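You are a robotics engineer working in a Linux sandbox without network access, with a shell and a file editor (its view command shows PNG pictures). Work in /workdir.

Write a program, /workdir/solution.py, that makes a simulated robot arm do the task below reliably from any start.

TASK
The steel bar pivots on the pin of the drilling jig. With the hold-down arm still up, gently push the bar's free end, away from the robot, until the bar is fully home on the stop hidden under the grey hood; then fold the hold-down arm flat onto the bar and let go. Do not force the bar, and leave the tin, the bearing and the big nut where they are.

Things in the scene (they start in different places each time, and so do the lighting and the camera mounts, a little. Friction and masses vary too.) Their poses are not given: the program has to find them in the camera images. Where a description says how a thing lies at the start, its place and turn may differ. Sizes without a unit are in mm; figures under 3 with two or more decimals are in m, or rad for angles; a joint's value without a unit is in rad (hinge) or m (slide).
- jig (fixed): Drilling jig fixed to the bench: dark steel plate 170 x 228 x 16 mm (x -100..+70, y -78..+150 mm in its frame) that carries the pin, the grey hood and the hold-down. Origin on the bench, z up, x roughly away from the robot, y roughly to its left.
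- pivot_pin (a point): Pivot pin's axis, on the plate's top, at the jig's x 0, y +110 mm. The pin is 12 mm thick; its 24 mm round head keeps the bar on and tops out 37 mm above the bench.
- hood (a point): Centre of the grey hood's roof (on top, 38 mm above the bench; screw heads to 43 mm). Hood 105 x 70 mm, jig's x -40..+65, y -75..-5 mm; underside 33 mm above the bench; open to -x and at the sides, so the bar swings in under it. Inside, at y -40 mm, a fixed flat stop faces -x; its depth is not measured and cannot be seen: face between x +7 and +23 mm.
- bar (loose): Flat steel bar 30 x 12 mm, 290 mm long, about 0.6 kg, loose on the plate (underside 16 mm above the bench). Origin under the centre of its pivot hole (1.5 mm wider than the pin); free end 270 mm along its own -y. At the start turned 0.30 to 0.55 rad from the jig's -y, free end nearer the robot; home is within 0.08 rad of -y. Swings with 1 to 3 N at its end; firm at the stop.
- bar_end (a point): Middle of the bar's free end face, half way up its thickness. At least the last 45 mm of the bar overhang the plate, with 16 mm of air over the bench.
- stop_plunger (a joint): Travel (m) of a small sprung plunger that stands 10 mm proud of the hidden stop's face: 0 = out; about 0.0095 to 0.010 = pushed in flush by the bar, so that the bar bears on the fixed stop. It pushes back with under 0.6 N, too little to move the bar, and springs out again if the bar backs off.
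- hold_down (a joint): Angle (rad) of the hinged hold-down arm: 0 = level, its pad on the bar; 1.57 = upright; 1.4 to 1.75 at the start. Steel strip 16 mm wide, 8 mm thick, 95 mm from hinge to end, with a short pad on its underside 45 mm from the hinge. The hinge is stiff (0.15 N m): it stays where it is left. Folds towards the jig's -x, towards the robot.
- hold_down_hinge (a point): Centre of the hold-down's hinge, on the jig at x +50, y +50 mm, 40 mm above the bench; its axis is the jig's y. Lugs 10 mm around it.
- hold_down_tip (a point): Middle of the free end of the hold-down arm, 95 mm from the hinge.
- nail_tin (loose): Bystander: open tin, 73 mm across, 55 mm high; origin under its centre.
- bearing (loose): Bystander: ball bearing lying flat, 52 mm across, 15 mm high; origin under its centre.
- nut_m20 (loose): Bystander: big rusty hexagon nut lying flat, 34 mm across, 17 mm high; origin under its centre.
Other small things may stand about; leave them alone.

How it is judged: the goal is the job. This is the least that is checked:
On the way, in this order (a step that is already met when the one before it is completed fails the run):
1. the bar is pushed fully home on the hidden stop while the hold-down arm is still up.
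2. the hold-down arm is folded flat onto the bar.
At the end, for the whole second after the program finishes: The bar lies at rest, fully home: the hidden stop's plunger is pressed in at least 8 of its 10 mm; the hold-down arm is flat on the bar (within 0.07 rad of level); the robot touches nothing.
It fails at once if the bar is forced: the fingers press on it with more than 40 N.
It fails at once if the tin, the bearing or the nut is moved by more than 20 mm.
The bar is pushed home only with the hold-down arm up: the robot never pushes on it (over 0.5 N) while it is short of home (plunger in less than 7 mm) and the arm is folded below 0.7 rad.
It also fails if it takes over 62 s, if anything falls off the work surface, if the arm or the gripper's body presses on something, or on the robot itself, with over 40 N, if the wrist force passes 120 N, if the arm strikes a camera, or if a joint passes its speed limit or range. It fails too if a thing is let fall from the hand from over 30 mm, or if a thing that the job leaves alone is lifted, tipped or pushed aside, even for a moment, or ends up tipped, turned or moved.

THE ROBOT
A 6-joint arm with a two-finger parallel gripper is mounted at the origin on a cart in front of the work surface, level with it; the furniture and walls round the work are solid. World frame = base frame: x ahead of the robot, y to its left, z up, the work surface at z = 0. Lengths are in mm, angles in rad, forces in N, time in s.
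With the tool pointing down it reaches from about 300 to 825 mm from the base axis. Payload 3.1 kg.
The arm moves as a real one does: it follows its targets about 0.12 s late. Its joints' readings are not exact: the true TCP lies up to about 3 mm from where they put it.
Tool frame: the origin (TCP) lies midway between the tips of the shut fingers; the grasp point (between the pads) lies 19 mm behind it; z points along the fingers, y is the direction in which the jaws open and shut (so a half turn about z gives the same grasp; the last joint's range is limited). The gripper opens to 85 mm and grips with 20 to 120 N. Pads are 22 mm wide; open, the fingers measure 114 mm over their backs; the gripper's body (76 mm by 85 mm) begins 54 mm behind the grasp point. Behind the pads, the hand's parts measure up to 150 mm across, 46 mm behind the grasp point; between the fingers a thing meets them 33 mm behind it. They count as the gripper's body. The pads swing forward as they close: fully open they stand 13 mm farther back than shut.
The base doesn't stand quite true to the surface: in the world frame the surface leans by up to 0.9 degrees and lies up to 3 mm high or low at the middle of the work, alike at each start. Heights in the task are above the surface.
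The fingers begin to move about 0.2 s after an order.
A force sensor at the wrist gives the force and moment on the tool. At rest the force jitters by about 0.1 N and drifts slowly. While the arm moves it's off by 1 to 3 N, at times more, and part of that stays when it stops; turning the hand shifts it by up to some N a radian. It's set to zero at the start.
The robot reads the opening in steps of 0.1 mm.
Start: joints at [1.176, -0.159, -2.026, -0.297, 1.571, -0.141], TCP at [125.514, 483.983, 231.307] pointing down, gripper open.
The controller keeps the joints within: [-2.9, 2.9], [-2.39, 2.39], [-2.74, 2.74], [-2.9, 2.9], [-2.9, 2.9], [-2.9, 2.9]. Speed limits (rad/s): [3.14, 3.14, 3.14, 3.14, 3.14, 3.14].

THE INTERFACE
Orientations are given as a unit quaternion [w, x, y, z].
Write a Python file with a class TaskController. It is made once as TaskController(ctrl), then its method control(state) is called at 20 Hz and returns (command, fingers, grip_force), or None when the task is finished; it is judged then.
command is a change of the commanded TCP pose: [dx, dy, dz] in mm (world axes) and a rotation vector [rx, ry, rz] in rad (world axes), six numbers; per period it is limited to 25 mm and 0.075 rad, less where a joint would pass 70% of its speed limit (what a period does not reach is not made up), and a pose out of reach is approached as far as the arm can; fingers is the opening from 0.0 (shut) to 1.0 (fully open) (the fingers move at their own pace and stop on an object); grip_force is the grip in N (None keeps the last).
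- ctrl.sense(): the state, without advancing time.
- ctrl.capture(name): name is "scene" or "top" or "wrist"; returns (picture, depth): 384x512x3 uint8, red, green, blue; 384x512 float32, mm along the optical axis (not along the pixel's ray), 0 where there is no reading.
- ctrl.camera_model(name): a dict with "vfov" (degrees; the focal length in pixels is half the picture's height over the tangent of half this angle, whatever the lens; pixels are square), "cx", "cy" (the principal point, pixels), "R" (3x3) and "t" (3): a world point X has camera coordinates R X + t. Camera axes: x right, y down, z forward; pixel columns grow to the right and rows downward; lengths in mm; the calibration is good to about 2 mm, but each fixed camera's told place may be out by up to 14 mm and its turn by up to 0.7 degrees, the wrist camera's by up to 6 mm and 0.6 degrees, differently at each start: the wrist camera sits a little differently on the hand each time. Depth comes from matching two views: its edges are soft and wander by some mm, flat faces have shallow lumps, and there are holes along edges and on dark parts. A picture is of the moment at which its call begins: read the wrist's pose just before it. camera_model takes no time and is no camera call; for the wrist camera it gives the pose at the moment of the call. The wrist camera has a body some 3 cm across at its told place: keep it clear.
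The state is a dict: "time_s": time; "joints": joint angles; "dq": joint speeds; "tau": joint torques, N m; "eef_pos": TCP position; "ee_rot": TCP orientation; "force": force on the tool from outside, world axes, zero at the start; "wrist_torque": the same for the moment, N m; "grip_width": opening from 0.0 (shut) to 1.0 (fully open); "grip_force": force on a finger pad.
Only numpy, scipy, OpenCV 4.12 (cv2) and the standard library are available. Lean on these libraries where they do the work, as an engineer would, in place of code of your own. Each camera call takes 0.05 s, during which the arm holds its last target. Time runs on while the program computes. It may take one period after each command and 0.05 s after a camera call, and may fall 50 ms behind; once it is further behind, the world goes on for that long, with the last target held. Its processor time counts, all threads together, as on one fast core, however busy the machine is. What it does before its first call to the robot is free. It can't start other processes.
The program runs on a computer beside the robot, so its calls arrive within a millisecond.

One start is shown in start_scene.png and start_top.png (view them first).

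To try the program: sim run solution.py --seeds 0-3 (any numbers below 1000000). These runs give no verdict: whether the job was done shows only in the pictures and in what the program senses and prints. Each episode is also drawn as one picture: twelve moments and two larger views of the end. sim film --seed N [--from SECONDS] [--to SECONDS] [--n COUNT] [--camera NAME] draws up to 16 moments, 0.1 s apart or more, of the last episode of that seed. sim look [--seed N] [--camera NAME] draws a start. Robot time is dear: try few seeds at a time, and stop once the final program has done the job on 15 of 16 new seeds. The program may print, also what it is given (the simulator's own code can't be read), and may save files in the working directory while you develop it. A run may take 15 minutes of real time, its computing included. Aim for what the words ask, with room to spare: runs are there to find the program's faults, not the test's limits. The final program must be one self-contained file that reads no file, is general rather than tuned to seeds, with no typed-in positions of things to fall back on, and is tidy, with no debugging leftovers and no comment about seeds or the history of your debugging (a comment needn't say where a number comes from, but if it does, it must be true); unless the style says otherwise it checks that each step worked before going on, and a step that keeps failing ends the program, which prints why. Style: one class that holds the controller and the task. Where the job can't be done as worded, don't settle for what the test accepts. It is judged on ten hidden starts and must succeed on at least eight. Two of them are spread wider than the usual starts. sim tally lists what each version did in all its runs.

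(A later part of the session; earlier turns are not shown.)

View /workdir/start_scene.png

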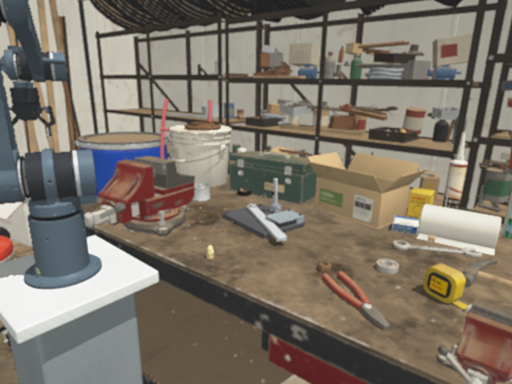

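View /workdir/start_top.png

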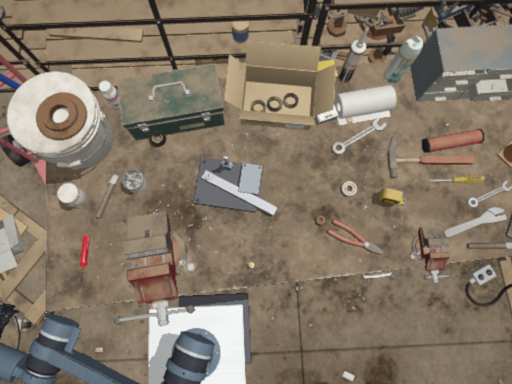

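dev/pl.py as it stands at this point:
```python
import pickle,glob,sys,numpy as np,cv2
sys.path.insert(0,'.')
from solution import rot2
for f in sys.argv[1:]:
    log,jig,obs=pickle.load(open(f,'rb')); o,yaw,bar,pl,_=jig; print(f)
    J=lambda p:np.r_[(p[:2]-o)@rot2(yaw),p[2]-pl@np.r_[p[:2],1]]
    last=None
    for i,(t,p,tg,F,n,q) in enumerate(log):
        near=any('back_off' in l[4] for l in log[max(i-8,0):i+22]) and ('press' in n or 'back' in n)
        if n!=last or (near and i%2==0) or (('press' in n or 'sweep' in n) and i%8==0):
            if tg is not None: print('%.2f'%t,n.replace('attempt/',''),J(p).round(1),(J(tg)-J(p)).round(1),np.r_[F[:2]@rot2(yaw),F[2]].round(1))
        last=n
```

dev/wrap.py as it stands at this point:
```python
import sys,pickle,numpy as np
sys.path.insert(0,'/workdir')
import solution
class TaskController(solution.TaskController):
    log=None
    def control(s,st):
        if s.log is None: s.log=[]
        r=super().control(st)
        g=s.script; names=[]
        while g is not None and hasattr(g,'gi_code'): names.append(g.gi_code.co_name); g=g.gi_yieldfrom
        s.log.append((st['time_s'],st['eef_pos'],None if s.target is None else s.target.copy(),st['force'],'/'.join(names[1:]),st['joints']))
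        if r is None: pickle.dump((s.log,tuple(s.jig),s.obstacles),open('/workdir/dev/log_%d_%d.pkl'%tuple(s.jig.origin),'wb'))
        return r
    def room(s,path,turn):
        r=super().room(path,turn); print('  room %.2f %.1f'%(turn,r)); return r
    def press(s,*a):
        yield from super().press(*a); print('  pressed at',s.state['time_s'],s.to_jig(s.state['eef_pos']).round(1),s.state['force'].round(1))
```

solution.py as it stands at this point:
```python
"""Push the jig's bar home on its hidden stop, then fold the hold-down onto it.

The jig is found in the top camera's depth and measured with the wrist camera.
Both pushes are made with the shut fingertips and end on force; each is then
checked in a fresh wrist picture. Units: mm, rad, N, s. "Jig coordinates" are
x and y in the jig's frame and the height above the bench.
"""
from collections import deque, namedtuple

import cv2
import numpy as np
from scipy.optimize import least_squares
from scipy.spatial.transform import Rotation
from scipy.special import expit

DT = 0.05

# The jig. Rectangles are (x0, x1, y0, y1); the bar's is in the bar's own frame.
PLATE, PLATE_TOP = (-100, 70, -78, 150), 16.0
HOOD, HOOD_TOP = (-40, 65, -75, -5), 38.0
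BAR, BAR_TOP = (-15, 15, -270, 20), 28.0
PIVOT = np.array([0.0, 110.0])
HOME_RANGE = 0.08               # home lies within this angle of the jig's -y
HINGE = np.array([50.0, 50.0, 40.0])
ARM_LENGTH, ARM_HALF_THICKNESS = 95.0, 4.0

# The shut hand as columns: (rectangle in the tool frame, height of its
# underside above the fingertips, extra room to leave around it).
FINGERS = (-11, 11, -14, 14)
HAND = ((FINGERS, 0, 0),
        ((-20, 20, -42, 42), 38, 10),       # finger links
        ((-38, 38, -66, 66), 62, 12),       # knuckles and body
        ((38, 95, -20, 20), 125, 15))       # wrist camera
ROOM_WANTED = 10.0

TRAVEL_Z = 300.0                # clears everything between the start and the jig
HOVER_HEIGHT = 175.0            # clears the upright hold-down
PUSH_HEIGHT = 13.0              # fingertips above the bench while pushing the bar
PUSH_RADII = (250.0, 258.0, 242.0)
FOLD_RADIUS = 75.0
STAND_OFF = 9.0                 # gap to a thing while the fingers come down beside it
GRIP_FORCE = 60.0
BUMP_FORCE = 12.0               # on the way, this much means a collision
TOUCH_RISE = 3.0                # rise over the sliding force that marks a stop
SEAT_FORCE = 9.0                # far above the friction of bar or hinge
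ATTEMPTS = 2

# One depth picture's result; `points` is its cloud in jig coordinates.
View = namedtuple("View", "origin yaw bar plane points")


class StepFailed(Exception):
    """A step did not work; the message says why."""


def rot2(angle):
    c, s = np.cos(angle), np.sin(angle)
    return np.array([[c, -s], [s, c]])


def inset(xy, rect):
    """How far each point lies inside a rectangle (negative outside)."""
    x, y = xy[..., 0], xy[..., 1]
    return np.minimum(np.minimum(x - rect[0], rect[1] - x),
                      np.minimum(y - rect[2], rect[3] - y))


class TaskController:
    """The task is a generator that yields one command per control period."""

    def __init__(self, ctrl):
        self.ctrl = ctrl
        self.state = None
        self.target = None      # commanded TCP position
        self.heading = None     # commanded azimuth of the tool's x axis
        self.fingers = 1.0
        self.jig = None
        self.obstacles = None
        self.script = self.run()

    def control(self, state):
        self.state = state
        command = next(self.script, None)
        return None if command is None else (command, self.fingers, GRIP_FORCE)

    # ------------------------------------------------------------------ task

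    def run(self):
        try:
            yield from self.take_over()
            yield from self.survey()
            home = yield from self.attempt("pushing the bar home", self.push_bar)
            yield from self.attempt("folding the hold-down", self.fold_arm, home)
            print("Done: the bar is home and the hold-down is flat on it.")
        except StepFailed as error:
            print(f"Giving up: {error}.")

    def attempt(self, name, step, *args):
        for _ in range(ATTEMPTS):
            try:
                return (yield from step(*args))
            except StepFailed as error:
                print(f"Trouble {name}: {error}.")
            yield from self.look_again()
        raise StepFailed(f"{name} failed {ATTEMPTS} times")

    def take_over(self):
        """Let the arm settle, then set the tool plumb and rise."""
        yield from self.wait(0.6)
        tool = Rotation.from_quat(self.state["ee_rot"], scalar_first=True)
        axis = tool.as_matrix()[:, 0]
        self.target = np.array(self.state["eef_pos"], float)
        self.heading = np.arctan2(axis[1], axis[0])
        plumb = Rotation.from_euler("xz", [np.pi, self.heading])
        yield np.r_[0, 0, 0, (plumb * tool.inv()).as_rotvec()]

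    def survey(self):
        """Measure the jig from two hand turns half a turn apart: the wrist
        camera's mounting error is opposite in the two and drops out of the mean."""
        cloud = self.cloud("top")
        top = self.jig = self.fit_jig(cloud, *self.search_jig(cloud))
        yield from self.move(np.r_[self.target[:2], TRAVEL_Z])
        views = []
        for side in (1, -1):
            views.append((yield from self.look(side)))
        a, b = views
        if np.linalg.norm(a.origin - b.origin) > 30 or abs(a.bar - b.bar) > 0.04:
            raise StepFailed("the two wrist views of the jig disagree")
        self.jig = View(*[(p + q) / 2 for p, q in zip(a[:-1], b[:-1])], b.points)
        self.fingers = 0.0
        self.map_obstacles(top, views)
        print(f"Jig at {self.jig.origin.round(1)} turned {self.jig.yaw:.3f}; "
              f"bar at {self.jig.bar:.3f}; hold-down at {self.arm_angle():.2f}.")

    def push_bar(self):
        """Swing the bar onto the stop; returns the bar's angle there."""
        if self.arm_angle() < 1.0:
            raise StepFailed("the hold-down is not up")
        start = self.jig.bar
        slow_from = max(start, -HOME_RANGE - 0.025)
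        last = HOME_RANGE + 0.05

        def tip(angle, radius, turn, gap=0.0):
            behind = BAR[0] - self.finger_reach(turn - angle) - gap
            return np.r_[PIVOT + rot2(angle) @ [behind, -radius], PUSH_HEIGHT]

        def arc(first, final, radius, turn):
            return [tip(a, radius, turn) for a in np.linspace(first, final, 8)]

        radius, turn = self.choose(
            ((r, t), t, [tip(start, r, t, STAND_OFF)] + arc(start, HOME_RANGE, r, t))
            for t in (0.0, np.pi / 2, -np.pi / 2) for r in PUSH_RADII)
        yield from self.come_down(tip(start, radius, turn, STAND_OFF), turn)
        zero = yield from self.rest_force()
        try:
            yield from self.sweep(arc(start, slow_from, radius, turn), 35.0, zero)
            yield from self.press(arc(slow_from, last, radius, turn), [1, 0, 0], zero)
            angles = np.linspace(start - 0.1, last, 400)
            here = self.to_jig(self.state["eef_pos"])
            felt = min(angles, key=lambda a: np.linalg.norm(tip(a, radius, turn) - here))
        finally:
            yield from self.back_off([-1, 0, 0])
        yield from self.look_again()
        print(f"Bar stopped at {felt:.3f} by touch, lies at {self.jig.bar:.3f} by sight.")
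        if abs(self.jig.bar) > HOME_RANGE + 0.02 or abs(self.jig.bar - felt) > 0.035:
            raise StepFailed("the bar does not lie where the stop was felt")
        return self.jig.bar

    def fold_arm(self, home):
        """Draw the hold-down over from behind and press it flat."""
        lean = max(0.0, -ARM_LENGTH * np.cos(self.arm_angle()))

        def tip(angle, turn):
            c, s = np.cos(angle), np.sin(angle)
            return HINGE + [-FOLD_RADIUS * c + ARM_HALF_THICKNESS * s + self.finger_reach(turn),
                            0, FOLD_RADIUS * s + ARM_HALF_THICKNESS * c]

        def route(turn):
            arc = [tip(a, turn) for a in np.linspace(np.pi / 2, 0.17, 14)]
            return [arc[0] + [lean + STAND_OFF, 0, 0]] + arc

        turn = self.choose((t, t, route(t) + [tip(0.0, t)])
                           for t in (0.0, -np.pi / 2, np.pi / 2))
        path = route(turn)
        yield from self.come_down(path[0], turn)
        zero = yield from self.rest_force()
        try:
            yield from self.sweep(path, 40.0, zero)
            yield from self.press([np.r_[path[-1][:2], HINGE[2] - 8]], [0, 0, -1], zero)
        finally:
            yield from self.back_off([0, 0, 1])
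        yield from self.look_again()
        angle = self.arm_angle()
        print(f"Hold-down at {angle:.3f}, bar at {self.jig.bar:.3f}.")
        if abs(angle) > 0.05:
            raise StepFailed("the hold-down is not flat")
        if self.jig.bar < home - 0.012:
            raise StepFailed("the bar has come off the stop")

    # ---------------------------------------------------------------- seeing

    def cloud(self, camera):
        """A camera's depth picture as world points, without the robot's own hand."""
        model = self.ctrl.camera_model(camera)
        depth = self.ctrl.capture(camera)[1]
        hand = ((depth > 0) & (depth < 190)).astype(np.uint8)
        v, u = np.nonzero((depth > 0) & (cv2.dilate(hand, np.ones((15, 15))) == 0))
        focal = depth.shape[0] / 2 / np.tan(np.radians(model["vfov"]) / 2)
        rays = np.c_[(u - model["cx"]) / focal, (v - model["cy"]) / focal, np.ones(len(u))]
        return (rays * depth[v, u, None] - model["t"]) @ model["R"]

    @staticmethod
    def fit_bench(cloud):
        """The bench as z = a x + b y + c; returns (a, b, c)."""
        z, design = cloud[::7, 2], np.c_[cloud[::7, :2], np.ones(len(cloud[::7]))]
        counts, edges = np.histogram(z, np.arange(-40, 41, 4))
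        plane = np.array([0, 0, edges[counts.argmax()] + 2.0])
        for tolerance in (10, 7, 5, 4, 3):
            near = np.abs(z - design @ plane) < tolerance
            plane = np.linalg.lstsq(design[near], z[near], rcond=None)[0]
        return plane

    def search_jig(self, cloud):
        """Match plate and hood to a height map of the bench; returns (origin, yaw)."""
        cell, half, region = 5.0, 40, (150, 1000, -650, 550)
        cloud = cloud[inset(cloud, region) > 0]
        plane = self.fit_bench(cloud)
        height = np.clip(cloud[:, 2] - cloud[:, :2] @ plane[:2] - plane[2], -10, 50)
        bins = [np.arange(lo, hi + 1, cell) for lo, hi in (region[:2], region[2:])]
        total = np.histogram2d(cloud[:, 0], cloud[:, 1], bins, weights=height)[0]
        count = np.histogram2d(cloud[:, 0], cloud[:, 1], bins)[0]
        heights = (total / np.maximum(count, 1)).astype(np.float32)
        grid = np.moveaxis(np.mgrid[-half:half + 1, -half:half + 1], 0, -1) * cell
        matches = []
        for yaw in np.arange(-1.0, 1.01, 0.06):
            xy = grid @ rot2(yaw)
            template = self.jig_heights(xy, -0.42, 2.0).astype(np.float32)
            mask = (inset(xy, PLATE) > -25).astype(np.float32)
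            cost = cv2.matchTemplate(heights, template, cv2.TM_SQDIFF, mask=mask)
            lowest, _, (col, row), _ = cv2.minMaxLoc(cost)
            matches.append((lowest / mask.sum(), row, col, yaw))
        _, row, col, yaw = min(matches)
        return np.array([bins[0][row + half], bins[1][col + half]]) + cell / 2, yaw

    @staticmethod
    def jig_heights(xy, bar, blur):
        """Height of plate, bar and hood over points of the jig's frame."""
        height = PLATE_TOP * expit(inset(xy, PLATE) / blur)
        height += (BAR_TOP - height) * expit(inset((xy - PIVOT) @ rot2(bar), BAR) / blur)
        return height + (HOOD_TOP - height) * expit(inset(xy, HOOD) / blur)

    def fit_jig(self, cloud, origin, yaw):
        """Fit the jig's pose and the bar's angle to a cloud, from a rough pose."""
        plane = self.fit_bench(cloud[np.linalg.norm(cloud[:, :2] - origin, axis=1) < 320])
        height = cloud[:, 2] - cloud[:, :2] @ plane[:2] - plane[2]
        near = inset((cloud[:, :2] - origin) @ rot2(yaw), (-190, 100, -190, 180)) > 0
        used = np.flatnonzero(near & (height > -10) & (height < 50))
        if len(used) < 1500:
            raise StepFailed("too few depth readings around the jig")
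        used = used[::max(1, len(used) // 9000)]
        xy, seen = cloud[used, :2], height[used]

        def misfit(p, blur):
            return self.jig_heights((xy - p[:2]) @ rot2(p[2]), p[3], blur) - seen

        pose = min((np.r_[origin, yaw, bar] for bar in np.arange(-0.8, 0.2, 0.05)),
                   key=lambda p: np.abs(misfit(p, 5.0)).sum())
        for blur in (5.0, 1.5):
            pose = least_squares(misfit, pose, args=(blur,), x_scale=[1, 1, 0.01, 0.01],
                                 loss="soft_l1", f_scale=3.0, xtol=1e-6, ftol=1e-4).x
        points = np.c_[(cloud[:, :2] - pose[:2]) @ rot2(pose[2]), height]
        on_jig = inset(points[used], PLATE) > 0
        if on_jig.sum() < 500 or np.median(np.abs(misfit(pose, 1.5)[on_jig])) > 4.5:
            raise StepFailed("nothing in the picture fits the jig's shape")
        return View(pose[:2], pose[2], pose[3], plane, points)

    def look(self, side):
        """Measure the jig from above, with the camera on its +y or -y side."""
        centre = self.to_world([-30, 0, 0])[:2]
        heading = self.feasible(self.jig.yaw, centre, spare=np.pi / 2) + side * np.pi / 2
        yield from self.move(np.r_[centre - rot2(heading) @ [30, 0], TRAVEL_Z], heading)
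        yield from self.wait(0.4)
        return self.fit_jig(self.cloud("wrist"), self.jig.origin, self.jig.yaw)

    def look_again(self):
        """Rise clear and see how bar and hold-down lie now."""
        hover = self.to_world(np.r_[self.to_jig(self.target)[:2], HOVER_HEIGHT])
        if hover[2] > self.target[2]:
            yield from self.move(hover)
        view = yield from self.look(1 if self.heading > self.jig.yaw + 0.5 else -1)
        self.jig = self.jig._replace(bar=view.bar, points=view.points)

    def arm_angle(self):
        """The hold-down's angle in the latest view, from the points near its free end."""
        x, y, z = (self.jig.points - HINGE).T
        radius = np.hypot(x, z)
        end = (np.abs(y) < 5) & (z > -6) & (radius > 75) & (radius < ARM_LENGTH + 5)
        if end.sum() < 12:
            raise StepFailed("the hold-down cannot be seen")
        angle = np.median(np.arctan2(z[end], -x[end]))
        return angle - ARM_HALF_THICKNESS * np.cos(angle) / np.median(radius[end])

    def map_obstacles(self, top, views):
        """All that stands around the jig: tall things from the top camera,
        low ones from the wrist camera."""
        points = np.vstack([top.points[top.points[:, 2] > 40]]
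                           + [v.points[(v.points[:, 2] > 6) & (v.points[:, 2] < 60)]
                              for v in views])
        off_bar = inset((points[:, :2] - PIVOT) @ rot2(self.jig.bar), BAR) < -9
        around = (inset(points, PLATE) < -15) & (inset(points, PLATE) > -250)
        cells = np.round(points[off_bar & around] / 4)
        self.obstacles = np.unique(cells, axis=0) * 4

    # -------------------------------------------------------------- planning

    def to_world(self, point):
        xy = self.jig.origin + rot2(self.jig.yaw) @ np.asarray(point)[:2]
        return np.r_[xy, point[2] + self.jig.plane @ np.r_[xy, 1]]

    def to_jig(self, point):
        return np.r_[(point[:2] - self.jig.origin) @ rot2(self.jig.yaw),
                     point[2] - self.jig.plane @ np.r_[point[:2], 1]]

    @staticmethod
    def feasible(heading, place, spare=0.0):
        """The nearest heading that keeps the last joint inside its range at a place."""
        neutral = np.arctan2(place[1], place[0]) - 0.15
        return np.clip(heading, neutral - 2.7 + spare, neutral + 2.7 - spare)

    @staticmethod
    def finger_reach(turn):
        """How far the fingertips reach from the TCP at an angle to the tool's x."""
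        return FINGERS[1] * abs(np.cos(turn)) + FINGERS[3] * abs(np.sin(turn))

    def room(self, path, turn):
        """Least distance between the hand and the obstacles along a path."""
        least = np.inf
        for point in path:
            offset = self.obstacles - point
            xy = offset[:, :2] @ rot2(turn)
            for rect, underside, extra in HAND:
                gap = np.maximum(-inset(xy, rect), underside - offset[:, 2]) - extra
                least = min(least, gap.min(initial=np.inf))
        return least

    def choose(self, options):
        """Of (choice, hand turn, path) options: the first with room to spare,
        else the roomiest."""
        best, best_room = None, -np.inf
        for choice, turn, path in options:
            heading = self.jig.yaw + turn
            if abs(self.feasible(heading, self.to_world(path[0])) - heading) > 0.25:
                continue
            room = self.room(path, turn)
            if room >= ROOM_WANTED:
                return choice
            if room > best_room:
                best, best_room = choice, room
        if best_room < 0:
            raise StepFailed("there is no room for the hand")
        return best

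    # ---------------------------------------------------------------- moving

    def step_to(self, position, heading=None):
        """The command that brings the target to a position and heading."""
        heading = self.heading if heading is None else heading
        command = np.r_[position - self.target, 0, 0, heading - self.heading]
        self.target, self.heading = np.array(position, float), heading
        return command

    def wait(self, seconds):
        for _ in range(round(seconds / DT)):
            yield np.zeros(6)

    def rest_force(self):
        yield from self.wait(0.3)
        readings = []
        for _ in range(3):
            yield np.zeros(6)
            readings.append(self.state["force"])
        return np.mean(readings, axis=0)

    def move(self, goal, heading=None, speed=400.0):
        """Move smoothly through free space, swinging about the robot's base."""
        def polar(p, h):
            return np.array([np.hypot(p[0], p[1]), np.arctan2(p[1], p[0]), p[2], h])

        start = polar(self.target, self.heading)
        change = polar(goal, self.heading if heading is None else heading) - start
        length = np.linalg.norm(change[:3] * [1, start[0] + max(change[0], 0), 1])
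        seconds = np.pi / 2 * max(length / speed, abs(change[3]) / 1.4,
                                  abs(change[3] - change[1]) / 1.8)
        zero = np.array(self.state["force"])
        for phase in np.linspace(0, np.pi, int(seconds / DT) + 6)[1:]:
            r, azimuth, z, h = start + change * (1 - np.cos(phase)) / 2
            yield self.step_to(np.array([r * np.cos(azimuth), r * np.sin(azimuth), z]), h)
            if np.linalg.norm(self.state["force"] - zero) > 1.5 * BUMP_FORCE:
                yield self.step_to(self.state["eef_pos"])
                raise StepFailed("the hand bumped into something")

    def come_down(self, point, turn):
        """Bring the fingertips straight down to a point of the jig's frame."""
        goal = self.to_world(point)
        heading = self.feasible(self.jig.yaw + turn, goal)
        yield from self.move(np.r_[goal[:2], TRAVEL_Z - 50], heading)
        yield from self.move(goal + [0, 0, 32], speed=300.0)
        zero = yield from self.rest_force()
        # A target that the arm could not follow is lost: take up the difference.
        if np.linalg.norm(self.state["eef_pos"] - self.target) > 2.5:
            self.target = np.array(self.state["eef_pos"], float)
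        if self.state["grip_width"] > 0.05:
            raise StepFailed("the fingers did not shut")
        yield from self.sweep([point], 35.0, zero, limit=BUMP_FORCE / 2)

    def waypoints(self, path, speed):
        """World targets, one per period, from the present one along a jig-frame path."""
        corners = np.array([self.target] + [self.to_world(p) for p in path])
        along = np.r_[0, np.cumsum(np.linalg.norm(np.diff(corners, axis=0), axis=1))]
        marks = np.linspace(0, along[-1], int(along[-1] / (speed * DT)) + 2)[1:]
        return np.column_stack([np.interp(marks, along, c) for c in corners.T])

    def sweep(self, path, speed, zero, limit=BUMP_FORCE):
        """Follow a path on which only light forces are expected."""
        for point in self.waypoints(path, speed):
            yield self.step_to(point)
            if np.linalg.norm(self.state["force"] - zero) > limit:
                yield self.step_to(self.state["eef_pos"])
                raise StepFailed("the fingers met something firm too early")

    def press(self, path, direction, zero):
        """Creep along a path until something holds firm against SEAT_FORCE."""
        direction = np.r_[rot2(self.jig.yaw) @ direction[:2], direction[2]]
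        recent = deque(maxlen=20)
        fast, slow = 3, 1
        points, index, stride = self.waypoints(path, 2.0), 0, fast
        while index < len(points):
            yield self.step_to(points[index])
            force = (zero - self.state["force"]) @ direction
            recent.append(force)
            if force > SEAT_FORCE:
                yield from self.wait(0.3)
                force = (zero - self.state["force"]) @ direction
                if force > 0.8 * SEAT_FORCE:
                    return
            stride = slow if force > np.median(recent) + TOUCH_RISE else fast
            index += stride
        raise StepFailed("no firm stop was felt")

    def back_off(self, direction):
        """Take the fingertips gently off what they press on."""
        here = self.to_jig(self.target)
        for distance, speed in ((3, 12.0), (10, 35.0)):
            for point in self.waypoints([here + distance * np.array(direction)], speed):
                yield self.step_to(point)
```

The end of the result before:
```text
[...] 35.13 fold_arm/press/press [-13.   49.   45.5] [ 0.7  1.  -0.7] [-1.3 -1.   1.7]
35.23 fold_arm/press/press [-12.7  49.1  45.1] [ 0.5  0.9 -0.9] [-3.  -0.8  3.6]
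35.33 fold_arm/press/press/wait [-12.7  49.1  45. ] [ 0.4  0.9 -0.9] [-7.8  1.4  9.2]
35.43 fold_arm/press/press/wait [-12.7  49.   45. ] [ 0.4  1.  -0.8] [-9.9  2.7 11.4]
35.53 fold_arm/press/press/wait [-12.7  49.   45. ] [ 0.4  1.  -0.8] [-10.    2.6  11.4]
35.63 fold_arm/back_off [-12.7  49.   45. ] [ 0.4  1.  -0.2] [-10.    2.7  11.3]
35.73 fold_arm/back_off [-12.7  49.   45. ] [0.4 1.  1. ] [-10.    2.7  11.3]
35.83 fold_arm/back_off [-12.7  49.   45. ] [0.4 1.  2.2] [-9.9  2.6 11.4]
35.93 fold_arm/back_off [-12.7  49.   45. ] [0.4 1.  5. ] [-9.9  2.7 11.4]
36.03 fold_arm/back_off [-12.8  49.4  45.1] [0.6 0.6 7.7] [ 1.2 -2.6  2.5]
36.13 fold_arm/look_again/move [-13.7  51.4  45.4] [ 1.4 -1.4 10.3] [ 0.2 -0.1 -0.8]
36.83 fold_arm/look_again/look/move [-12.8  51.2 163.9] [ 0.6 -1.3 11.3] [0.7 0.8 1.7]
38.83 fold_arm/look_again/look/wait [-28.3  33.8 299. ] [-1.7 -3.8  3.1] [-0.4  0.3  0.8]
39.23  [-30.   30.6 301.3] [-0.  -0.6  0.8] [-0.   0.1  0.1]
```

```bash
cd /workdir; python3 - <<'E'
s=open('solution.py').read()
def rep(a,b):
    global s
    assert s.count(a)==1,a
    s=s.replace(a,b)
rep('''            yield from self.take_over()
            yield from self.survey()
            home = yield from self.attempt("pushing the bar home", self.push_bar)
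            yield from self.attempt("folding the hold-down", self.fold_arm, home)
''','''            yield from self.survey()
            yield from self.attempt("pushing the bar home", self.push_bar)
            home = self.bar_at_stop()
            yield from self.attempt("folding the hold-down", self.fold_arm)
            if self.bar_at_stop() < home - BACK_OFF_LIMIT:
                raise StepFailed("the bar has come off the stop")
''')
rep('''step, *args):
        for _ in range(ATTEMPTS):
            try:
                return (yield from step(*args))
''','''step):
        for _ in range(ATTEMPTS):
            try:
                yield from step()
                return
''')
rep('''        """Let the arm settle, then set the tool plumb and rise."""
        yield from self.wait(0.6)
''','''        """Rise to the travel height, adopt the pose there as the target and set
        the tool plumb. Before it has moved, the arm sags below its target."""
        rise = TRAVEL_Z - self.state["eef_pos"][2]
        for share in np.diff(1 - np.cos(np.linspace(0, np.pi, 15))) / 2:
            yield np.r_[0, 0, rise * share, 0, 0, 0]
        yield from self.wait(0.4)
''')
rep('''        yield from self.move(np.r_[self.target[:2], TRAVEL_Z])
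        views''','''        yield from self.take_over()
        views''')
rep('''        """Swing the bar onto the stop; returns the bar's angle there."""''','''        """Swing the bar round until it is firm on the stop."""''')
rep('''        start = self.jig.bar
        slow_from = max(start, -HOME_RANGE - 0.025)
''','''        slow_from = -HOME_RANGE - 0.025
        start = min(self.jig.bar, slow_from)
''')
rep('''        return self.jig.bar

    def fold_arm(self, home):''','''
    def fold_arm(self):''')
rep('''        print(f"Bar stopped at {felt:.3f} by touch, lies at {self.jig.bar:.3f} by sight.")''',
'''        print(f"Bar stopped at {felt:.3f} by touch, lies at {self.jig.bar:.3f} by sight; "
              f"its face is at x {self.bar_at_stop():.1f} by the stop.")''')
rep('''        print(f"Hold-down at {angle:.3f}, bar at {self.jig.bar:.3f}.")''','''        print(f"Hold-down at {angle:.3f}; the bar's face is at x {self.bar_at_stop():.1f}.")''')
rep('''        if self.jig.bar < home - 0.012:
            raise StepFailed("the bar has come off the stop")
''','')
rep('"origin yaw bar plane points")','"origin yaw bar play plane points")')
rep('''# One depth picture's result; `points` is its cloud in jig coordinates.''','''# One depth picture's result: the jig's pose, the bar's angle and its sideways
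# play on the pin, the bench's plane, and the cloud in jig coordinates.''')
rep('-0.42, 2.0)','-0.42, 0.0, 2.0)')
rep('(xy, bar, blur):','(xy, bar, play, blur):')
rep('''        height += (BAR_TOP - height) * expit(inset((xy - PIVOT) @ rot2(bar), BAR) / blur)
''','''        on_bar = (xy - PIVOT) @ rot2(bar) - [play, 0]
        height += (BAR_TOP - height) * expit(inset(on_bar, BAR) / blur)
''')
rep('p[3], blur)','p[3], p[4], blur)')
rep('np.r_[origin, yaw, bar]','np.r_[origin, yaw, bar, 0]')
rep('0.01, 0.01]','0.01, 0.01, 1]')
rep('pose[2], pose[3], plane','*pose[2:], plane')
rep('bar=view.bar, points','bar=view.bar, play=view.play, points')
rep('''    def arm_angle(self):''','''    def bar_at_stop(self):
        """The x of the bar's leading face at the stop, in the latest view."""
        return BAR[1] + self.jig.play + (PIVOT[1] - STOP_Y) * np.tan(self.jig.bar)

    def arm_angle(self):''')
rep('''HOME_RANGE =''','''STOP_Y = -40.0
HOME_RANGE =''')
rep('''ATTEMPTS = 2''','''BACK_OFF_LIMIT = 1.5            # the most the bar may seem to leave the stop by
ATTEMPTS = 2''')
rep('SEAT_FORCE = 9.0                # far above','SEAT_FORCE = 7.0                # well above')
rep('TOUCH_RISE = 3.0','TOUCH_RISE = 2.0')
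rep('GRIP_FORCE = 60','GRIP_FORCE = 30')
rep('PUSH_HEIGHT = 13','PUSH_HEIGHT = 15')
open('solution.py','w').write(s)
w=open('dev/wrap.py').read()
w+='''    def look(s,side):
        v=yield from super().look(side)
        m=s.ctrl.camera_model('wrist'); im,dep=s.ctrl.capture('wrist')
        s.shots=getattr(s,'shots',[])+[(m,im,dep,tuple(v[:-1]))]
        print('  view',side,v.origin.round(1),round(v.yaw,4),round(v.bar,4),round(v.play,2))
        if len(s.shots)>=4: pickle.dump(s.shots,open('/workdir/dev/shots_%d_%d.pkl'%tuple(s.jig.origin),'wb'))
        return v
'''
open('dev/wrap.py','w').write(w)
E
sed -i 's/o,yaw,bar,pl,_=jig/o,yaw,bar,_,pl,_=jig/' dev/pl.py; rm dev/log_*; sim run dev/wrap.py --seeds 11,24,100
```

```text
seed 11: ran (40.04 s, 0.94 s of it while the program computed)
  peaks (forces smoothed over 0.04 s; joint_speed as a share of its limit): {'wrist_N': 14.38, 'joint_speed': 0.46}
  printed:
      view 1 [ 513.8 -169.7] -0.3156 -0.4187 -0.38
      view -1 [ 508.2 -158.7] -0.3112 -0.4272 0.54
    Jig at [ 511.  -164.2] turned -0.313; bar at -0.423; hold-down at 1.62.
      room 0.00 7.8
      room 0.00 4.1
      room 0.00 15.5
      pressed at 21.175 [ -37.1 -130.3   15.2] [-7.7  5.5  6.8]
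      view -1 [ 508.  -159.3] -0.3133 -0.0335 -0.16
    Bar stopped at -0.043 by touch, lies at -0.034 by sight; its face is at x 9.8 by the stop.
      room 0.00 52.0
      pressed at 34.9917 [-12.   50.2  46.4] [-8.1  2.3  9.2]
      view -1 [ 508.2 -159. ] -0.3128 -0.0329 -0.46
    Hold-down at -0.012; the bar's face is at x 9.6.
    Done: the bar is home and the hold-down is flat on it.
seed 24: ran (43.16 s, 1.61 s of it while the program computed)
  peaks (forces smoothed over 0.04 s; joint_speed as a share of its limit): {'wrist_N': 15.62, 'joint_speed': 0.46}
  printed:
      view 1 [595.1 -57. ] 0.3288 -0.4456 -0.29
      view -1 [610.6 -66.4] 0.3336 -0.4516 -0.44
    Jig at [602.8 -61.7] turned 0.331; bar at -0.449; hold-down at 1.69.
      room 0.00 7.6
      room 0.00 4.4
      room 0.00 11.6
      pressed at 23.9083 [ -26.8 -132.    15.3] [-10.1   3.3   6.4]
      view -1 [610.4 -66.5] 0.3347 0.0084 -0.48
    Bar stopped at -0.003 by touch, lies at 0.008 by sight; its face is at x 15.8 by the stop.
      room 0.00 44.9
      pressed at 38.1083 [-12.2  48.9  45. ] [-10.7  -1.1  10.9]
      view -1 [610.3 -66.1] 0.3349 0.0064 -0.2
    Hold-down at -0.010; the bar's face is at x 15.8.
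    Done: the bar is home and the hold-down is flat on it.
seed 100: ran (46.06 s, 2.41 s of it while the program computed)
  peaks (forces smoothed over 0.04 s; joint_speed as a share of its limit): {'wrist_N': 11.71, 'joint_speed': 0.45}
  printed:
      view 1 [ 574.  -107.7] -0.4188 -0.4797 -0.46
      view -1 [ 575.4 -102.7] -0.4122 -0.4879 0.53
    Jig at [ 574.7 -105.2] turned -0.415; bar at -0.484; hold-down at 1.58.
      room 0.00 8.4
      room 0.00 3.0
      room 0.00 15.9
      pressed at 26.7083 [ -16.3 -132.8   15.2] [-8.   6.1  6.6]
      view -1 [ 574.9 -103. ] -0.4156 0.0484 0.23
    Bar stopped at 0.042 by touch, lies at 0.048 by sight; its face is at x 22.5 by the stop.
      room 0.00 39.1
      pressed at 41.0083 [-12.   50.7  42.8] [-8.6  2.   8.3]
      view -1 [ 575. -103.] -0.4188 0.0529 -0.25
    Hold-down at -0.006; the bar's face is at x 22.7.
    Done: the bar is home and the hold-down is flat on it.
seed 11 drawn, picture: /workdir/pics/film_12_11.png
seed 24 drawn, picture: /workdir/pics/film_12_24.png
seed 100 drawn, picture: /workdir/pics/film_12_100.png
3 run
```

```bash
cd /workdir; cat > dev/ob.py <<'E'
import pickle,glob,sys,numpy as np,cv2
sys.path.insert(0,'.')
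from solution import *
out=[]
for f in sorted(glob.glob('dev/log_*'))[:3]:
    log,jig,obs=pickle.load(open(f,'rb')); o,yaw,bar,_,pl,_=jig
    im=np.full((750,700,3),255,'u1'); px=lambda p:(int(350-p[1]),int(350-p[0]))
    for p in obs[np.argsort(obs[:,2])]: cv2.circle(im,px(p),2,(255,0,0) if p[2]<20 else (0,160,0) if p[2]<60 else (0,0,255),-1)
    cv2.rectangle(im,px((-100,-78)),px((70,150)),0)
    for l in log:
        if 'press' in l[4] or 'sweep' in l[4]: cv2.circle(im,px((l[1][:2]-o)@rot2(yaw)),1,0,-1)
    out.append(im)
    print(obs[(inset(obs,(-170,40,-190,-80))>0)].tolist()[:60])
cv2.imwrite('dev/a.png',np.hstack(out))
E
python3 dev/ob.py
```

View /workdir/dev/a.png

```text
[[-124.0, -140.0, 8.0], [-116.0, -144.0, 8.0], [-112.0, -148.0, 8.0], [-108.0, -148.0, 12.0], [-104.0, -152.0, 8.0]]
[[-144.0, -132.0, 8.0], [-140.0, -132.0, 8.0], [-136.0, -136.0, 8.0], [-132.0, -136.0, 8.0], [-128.0, -140.0, 8.0], [-124.0, -144.0, 8.0], [-124.0, -140.0, 12.0], [-120.0, -144.0, 8.0], [-116.0, -144.0, 8.0]]
[[-132.0, -140.0, 8.0], [-132.0, -136.0, 8.0], [-128.0, -140.0, 8.0], [-128.0, -136.0, 8.0], [-120.0, -144.0, 8.0], [-116.0, -144.0, 8.0], [-112.0, -148.0, 8.0], [-108.0, -148.0, 8.0], [-104.0, -148.0, 8.0]]
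```

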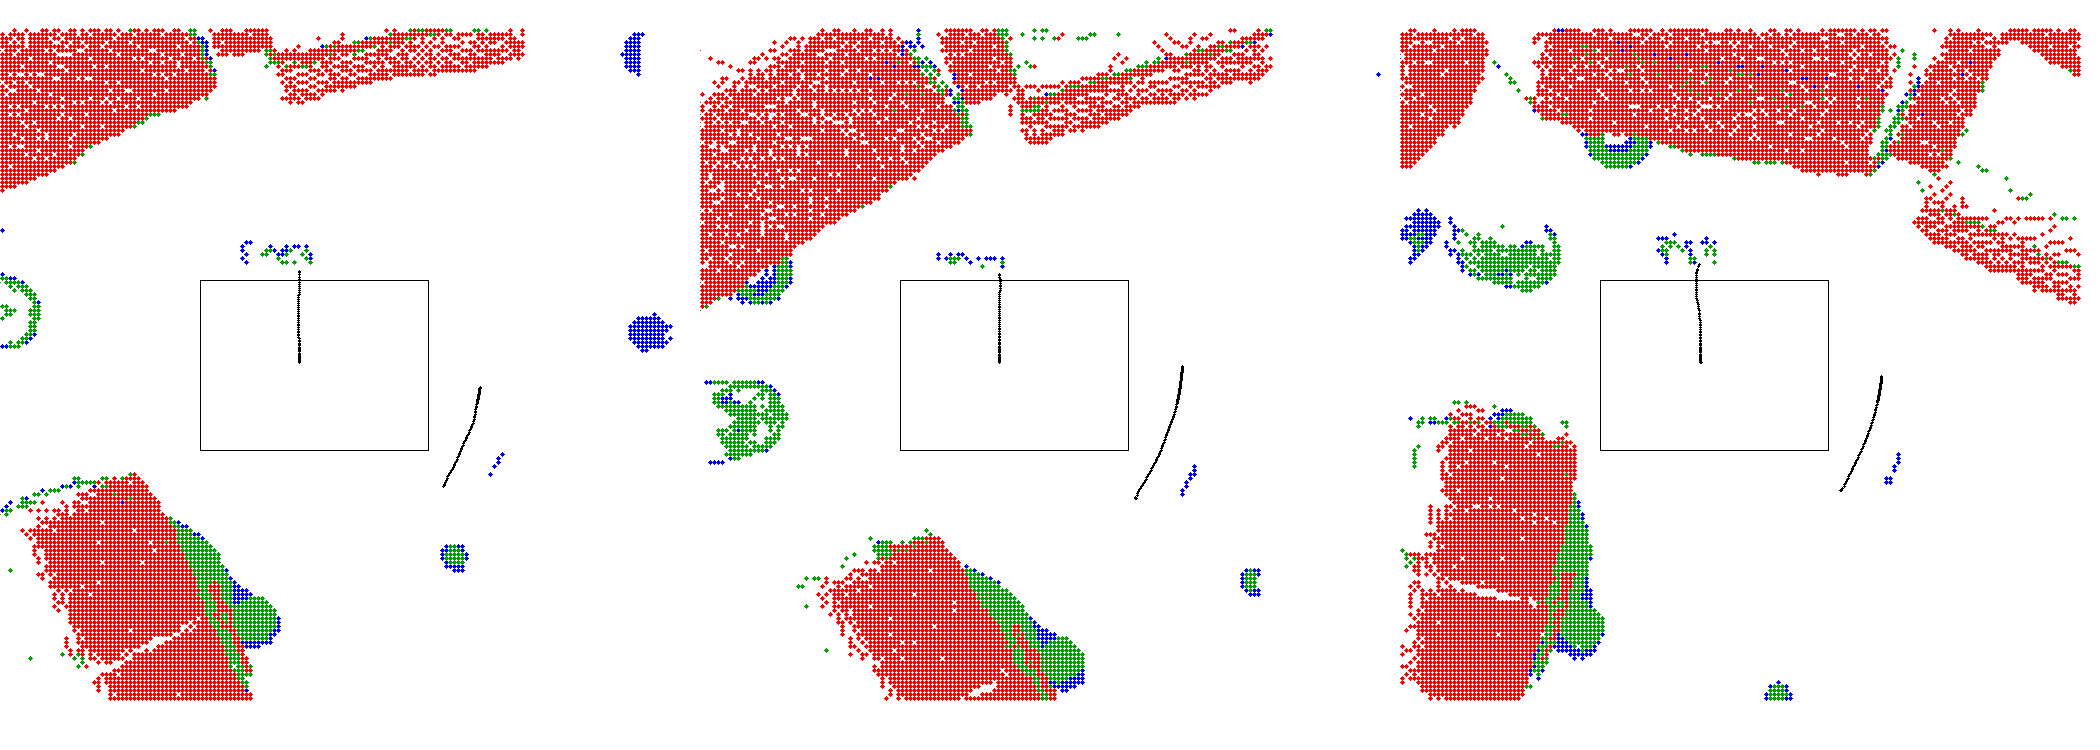

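```bash
cd /workdir; python3 - <<'E'
s=open('solution.py').read()
def rep(a,b):
    global s
    assert s.count(a)==1,a
    s=s.replace(a,b)
rep('''underside above the fingertips, extra room to leave around it).''','''underside above the fingertips, gap wanted around it).''')
rep('(FINGERS, 0, 0)','(FINGERS, 0, 10)');rep('38, 10), ','38, 20), ');rep('62, 12)','62, 22)');rep('125, 15)','125, 25)')
rep('ROOM_WANTED = 10.0\n','')
rep('''        """Least distance between the hand and the obstacles along a path."""''','''        """The hand's tightest gap to the obstacles along a path, as a share of
        the gap wanted."""''')
rep('underside, extra in','underside, wanted in')
rep('''offset[:, 2]) - extra
                least = min(least, gap.min(initial=np.inf))''','''offset[:, 2])
                least = min(least, gap.min(initial=np.inf) / wanted)''')
rep('room >= ROOM_WANTED','room >= 1')
rep('best_room < 0:','best_room < 0.1:')
rep('''        off_bar = inset((points[:, :2] - PIVOT) @ rot2(self.jig.bar), BAR) < -9
        around = (inset(points, PLATE) < -15) & (inset(points, PLATE) > -250)
        cells = np.round(points[off_bar & around] / 4)
''','''        own = ((inset(points, PLATE) > -15) | (inset(points, ARM_FRINGE) > 0)
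               | (inset((points[:, :2] - PIVOT) @ rot2(self.jig.bar), BAR_FRINGE) > 0))
        cells = np.round(points[~own & (inset(points, PLATE) > -250)] / 4)
''')
rep('''
# The shut hand''','''# Where the soft depth edges of the bar and of the upright hold-down show up.
BAR_FRINGE, ARM_FRINGE = (-24, 24, -288, 20), (50, 105, 20, 90)

# The shut hand''')
open('solution.py','w').write(s)
E
sed -i 's/room %.2f %.1f/room %.2f %.2f/' dev/wrap.py
cat > dev/off.py <<'E'
import pickle,glob,sys,numpy as np,cv2,time
sys.path.insert(0,'.')
import solution as S
class C:
    def camera_model(s,n): return s.d[n][0]
    def capture(s,n): return s.d[n][1:3]
mm=cv2.matchTemplate
for f in glob.glob('dev/[pq]_*.pkl'):
    c=C(); c.d=pickle.load(open(f,'rb')); T=S.TaskController(c); L=[]
    def m2(a,b,k,mask): r=mm(a,b,k,mask=mask); L.append(r/mask.sum()); return r
    cv2.matchTemplate=m2
    P=T.cloud('top'); o,y=T.search_jig(P); M=np.min(L,0); i=np.unravel_index(M.argmin(),M.shape); b=M.min()
    M[max(i[0]-12,0):i[0]+13,max(i[1]-12,0):i[1]+13]=1e9
    v=T.fit_jig(P,o,y); p=v.points[(S.inset(v.points,S.PLATE)>0)&(v.points[:,2]<50)]
    print(o,round(y,2),v.origin.round(),round(v.yaw,2),'rms',b**.5,'runner-up',M.min()**.5,'median',np.median(abs(T.jig_heights(p[:,:2],v.bar,v.play,1.5)-p[:,2])),len(p))
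E
python3 dev/off.py
cat > dev/force.py <<'E'
import sys,numpy as np
sys.path.insert(0,'/workdir'); sys.path.insert(0,'/workdir/dev')
import wrap, solution
class TaskController(wrap.TaskController):
    n=0
    def choose(s,o): return super().choose(x for x in o if x[1]<-1)
    def press(s,*a):
        s.n+=1
        if s.n==(1 if s.jig.yaw<0 else 2): raise solution.StepFailed('injected')
        yield from super().press(*a)
E
sim run dev/force.py --seeds 11,24
```

```text
[637.5  17.5] 0.44 [636.  19.] 0.44 rms 6.3566046 runner-up 14.091042 median 2.7149555686729876 2939
[637.5  17.5] 0.44 [637.  19.] 0.42 rms 6.1813784 runner-up 14.35569 median 2.7650648482697058 2928
[ 637.5 -107.5] 0.08 [ 638. -106.] 0.06 rms 5.8049364 runner-up 13.103112 median 2.8510105493115674 2816
[ 567.5 -317.5] 0.08 [ 567. -318.] 0.09 rms 7.0437565 runner-up 13.455157 median 2.5933833013654413 2862
[ 542.5 -132.5] -0.1 [ 544. -137.] -0.03 rms 6.699714 runner-up 13.512636 median 2.8601279335407517 3000
[ 492.5 -167.5] -0.34 [ 490. -165.] -0.33 rms 6.2171354 runner-up 13.302053 median 2.928014608174247 3024
[ 517.5 -247.5] 0.02 [ 523. -251.] 0.07 rms 6.477499 runner-up 12.851709 median 2.6690081090371436 2899
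seed 11: ran (42.72 s, 0.67 s of it while the program computed)
  peaks (forces smoothed over 0.04 s; joint_speed as a share of its limit): {'wrist_N': 15.08, 'joint_speed': 0.43}
  printed:
      view 1 [ 513.6 -169.7] -0.3157 -0.4179 -0.13
      view -1 [ 508.6 -158.7] -0.3079 -0.4297 0.36
    Jig at [ 511.1 -164.2] turned -0.312; bar at -0.424; hold-down at 1.62.
      room -1.57 1.05
    Trouble pushing the bar home: injected.
      view -1 [ 508.1 -159.2] -0.3154 -0.0939 -0.91
      room -1.57 2.95
      pressed at 27.4167 [ -40.2 -137.7   15.2] [-6.4  5.2  5.2]
      view -1 [ 508.3 -159.5] -0.3154 -0.0324 -0.71
    Bar stopped at -0.044 by touch, lies at -0.032 by sight; its face is at x 9.4 by the stop.
      room -1.57 2.90
      pressed at 38.9667 [-8.9 50.2 46.3] [-8.6  2.8 11. ]
      view -1 [ 508.3 -159.3] -0.3157 -0.0285 -1.03
    Hold-down at -0.012; the bar's face is at x 9.7.
    Done: the bar is home and the hold-down is flat on it.
seed 24: ran (46.69 s, 0.64 s of it while the program computed)
  peaks (forces smoothed over 0.04 s; joint_speed as a share of its limit): {'wrist_N': 14.61, 'joint_speed': 0.43}
  printed:
      view 1 [595.1 -57.2] 0.3302 -0.4456 -0.47
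      view -1 [610.5 -66.3] 0.3357 -0.4532 -0.12
    Jig at [602.8 -61.8] turned 0.333; bar at -0.449; hold-down at 1.70.
      room -1.57 1.66
      pressed at 22.0417 [ -29.4 -139.9   15.2] [-10.3   3.4   6.1]
      view -1 [610.5 -66.3] 0.336 0.0078 -0.51
    Bar stopped at -0.001 by touch, lies at 0.008 by sight; its face is at x 15.7 by the stop.
      room -1.57 1.71
    Trouble folding the hold-down: injected.
      view -1 [610.8 -66.4] 0.3391 0.0029 0.31
      room -1.57 2.23
      pressed at 42.8917 [-8.7 50.  45. ] [-9.4  0.5 10.6]
      view -1 [610.  -66.2] 0.333 0.0088 0.12
    Hold-down at -0.019; the bar's face is at x 16.4.
    Done: the bar is home and the hold-down is flat on it.
seed 11 drawn, picture: /workdir/pics/film_14_11.png
seed 24 drawn, picture: /workdir/pics/film_14_24.png
2 run
```

```bash
cd /workdir; sim run solution.py --seeds 200-207
```

```text
seed 200: ran (42.1 s, 0.7 s of it while the program computed)
  peaks (forces smoothed over 0.04 s; joint_speed as a share of its limit): {'wrist_N': 16.01, 'joint_speed': 0.45}
  printed:
    Jig at [ 551.  -127.5] turned 0.076; bar at -0.490; hold-down at 1.40.
    Bar stopped at -0.002 by touch, lies at 0.008 by sight; its face is at x 16.5 by the stop.
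    Hold-down at -0.011; the bar's face is at x 16.6.
    Done: the bar is home and the hold-down is flat on it.
seed 201: ran (41.98 s, 0.68 s of it while the program computed)
  peaks (forces smoothed over 0.04 s; joint_speed as a share of its limit): {'wrist_N': 12.12, 'joint_speed': 0.46}
  printed:
    Jig at [ 521.3 -124.9] turned -0.271; bar at -0.410; hold-down at 1.44.
    Bar stopped at 0.016 by touch, lies at 0.022 by sight; its face is at x 18.1 by the stop.
    Hold-down at -0.012; the bar's face is at x 18.0.
    Done: the bar is home and the hold-down is flat on it.
seed 202: ran (41.06 s, 0.66 s of it while the program computed)
  peaks (forces smoothed over 0.04 s; joint_speed as a share of its limit): {'wrist_N': 16.27, 'joint_speed': 0.44}
  printed:
    Jig at [587.2 -44.7] turned 0.678; bar at -0.358; hold-down at 1.56.
    Bar stopped at -0.023 by touch, lies at -0.026 by sight; its face is at x 11.3 by the stop.
    Hold-down at -0.012; the bar's face is at x 11.6.
    Done: the bar is home and the hold-down is flat on it.
seed 203: ran (13.27 s, 0.77 s of it while the program computed)
  peaks (forces smoothed over 0.04 s; joint_speed as a share of its limit): {'wrist_N': 2.94, 'joint_speed': 0.43}
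  printed:
    Jig at [633.2 -87.3] turned 0.448; bar at -0.522; hold-down at 1.63.
    Trouble pushing the bar home: there is no room for the hand.
    Trouble pushing the bar home: there is no room for the hand.
    Giving up: pushing the bar home failed 2 times.
seed 204: ran (41.47 s, 0.82 s of it while the program computed)
  peaks (forces smoothed over 0.04 s; joint_speed as a share of its limit): {'wrist_N': 14.92, 'joint_speed': 0.44}
  printed:
    Jig at [629.3 -96.8] turned 0.363; bar at -0.541; hold-down at 1.43.
    Bar stopped at -0.058 by touch, lies at -0.048 by sight; its face is at x 7.7 by the stop.
    Hold-down at -0.013; the bar's face is at x 7.3.
    Done: the bar is home and the hold-down is flat on it.
seed 205: ran (42.22 s, 0.57 s of it while the program computed)
  peaks (forces smoothed over 0.04 s; joint_speed as a share of its limit): {'wrist_N': 14.0, 'joint_speed': 0.45}
  printed:
    Jig at [ 517.2 -252.1] turned -0.533; bar at -0.398; hold-down at 1.52.
    Bar stopped at -0.013 by touch, lies at -0.006 by sight; its face is at x 13.6 by the stop.
    Hold-down at -0.012; the bar's face is at x 14.1.
    Done: the bar is home and the hold-down is flat on it.
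seed 206: ran (40.96 s, 0.56 s of it while the program computed)
  peaks (forces smoothed over 0.04 s; joint_speed as a share of its limit): {'wrist_N': 13.03, 'joint_speed': 0.43}
  printed:
    Jig at [ 634.8 -119.5] turned 0.399; bar at -0.314; hold-down at 1.68.
    Bar stopped at 0.033 by touch, lies at 0.041 by sight; its face is at x 21.0 by the stop.
    Hold-down at -0.019; the bar's face is at x 20.8.
    Done: the bar is home and the hold-down is flat on it.
seed 207: ran (42.7 s, 0.45 s of it while the program computed)
  peaks (forces smoothed over 0.04 s; joint_speed as a share of its limit): {'wrist_N': 13.28, 'joint_speed': 0.46}
  printed:
    Jig at [ 500.6 -128.4] turned -0.189; bar at -0.404; hold-down at 1.57.
    Bar stopped at 0.030 by touch, lies at 0.030 by sight; its face is at x 20.1 by the stop.
    Hold-down at -0.010; the bar's face is at x 19.7.
    Done: the bar is home and the hold-down is flat on it.
seed 200 drawn, picture: /workdir/pics/film_22_200.png
seed 201 drawn, picture: /workdir/pics/film_22_201.png
seed 202 drawn, picture: /workdir/pics/film_22_202.png
seed 203 drawn, picture: /workdir/pics/film_22_203.png
seed 204 drawn, picture: /workdir/pics/film_22_204.png
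seed 205 drawn, picture: /workdir/pics/film_22_205.png
seed 206 drawn, picture: /workdir/pics/film_22_206.png
seed 207 drawn, picture: /workdir/pics/film_22_207.png
8 run
```

```bash
cd /workdir; rm dev/log_*; sim run dev/wrap.py --seeds 203 | head -20; python3 dev/ob.py >/dev/null; python3 - <<'E'
import pickle,glob,numpy as np
log,jig,obs=pickle.load(open(glob.glob('/workdir/dev/log_*')[0],'rb'))
print('    ',*['%7d'%y for y in range(-40,-280,-20)])
for x in range(130,-30,-10):
    r=[]
    for y in range(-40,-280,-20):
        k=(abs(obs[:,0]-x)<=5)&(abs(obs[:,1]-y)<=10)
        r.append('%3d-%3d'%(obs[k,2].min(),obs[k,2].max()) if k.any() else '   .   ')
    print('%4d'%x,*r)
E
```

View /workdir/pics/film_22_203.png

```text
seed 203: ran (13.17 s, 0.47 s of it while the program computed)
  peaks (forces smoothed over 0.04 s; joint_speed as a share of its limit): {'wrist_N': 3.0, 'joint_speed': 0.43}
  printed:
      view 1 [633.2 -86.4] 0.4469 -0.5185 -0.36
      view -1 [633.2 -88.2] 0.4525 -0.5269 0.0
    Jig at [633.2 -87.3] turned 0.450; bar at -0.523; hold-down at 1.63.
      room 0.00 -0.53
      room 0.00 -0.69
      room 0.00 -0.22
      room 1.57 -0.16
      room 1.57 -0.22
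      room 1.57 0.02
      room -1.57 -0.16
      room -1.57 -0.22
      room -1.57 0.02
    Trouble pushing the bar home: there is no room for the hand.
      view -1 [632.8 -87.8] 0.4513 -0.5281 0.12
      room 0.00 -0.53
      room 0.00 -0.69
      room 0.00 -0.22
         -40     -60     -80    -100    -120    -140    -160    -180    -200    -220    -240    -260
 130    .       .       .       .       .       .      8-148  92-124    .       .       .       .   
 120    .       .       .       .       .       .      8- 28  92- 92    .       .       .       .   
 110    .       .       .       .       .       .     56- 56  96-116    .       .     44- 44    .   
 100    .       .       .       .       .       .     64-132   8-132   8- 96    .     52- 52    .   
  90    .       .       .       .       .       .    140-152  44-140   8-104   8-108    .       .   
  80    .       .       .       .       .    144-148 112-160  68-152  40-136   8-116    .       .   
  70    .       .       .       .       .    164-164 152-172 112-156  76-148  16-132   8-128    .   
  60    .       .       .       .       .       .    152-168 156-168 124-160  60-148   8-140   8-124
  50    .       .       .       .       .       .       .    156-172 124-164 144-156  48-148   8-136
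  40    .       .       .       .       .       .       .       .    140-168 144-168  60-156  40-140
  30    .       .       .       .       .       .       .       .    168-168 160-168 100-164  72-148
  20    .       .       .       .       .       .       .       .       .    164-168 144-168  88-156
  10    .       .       .       .       .       .       .       .       .       .    160-172 148-164
   0    .       .       .       .       .       .       .       .       .       .    168-172 160-172
 -10    .       .       .       .       .       .       .       .       .       .       .    168-168
 -20    .       .       .       .       .       .       .       .       .       .       .       .
```

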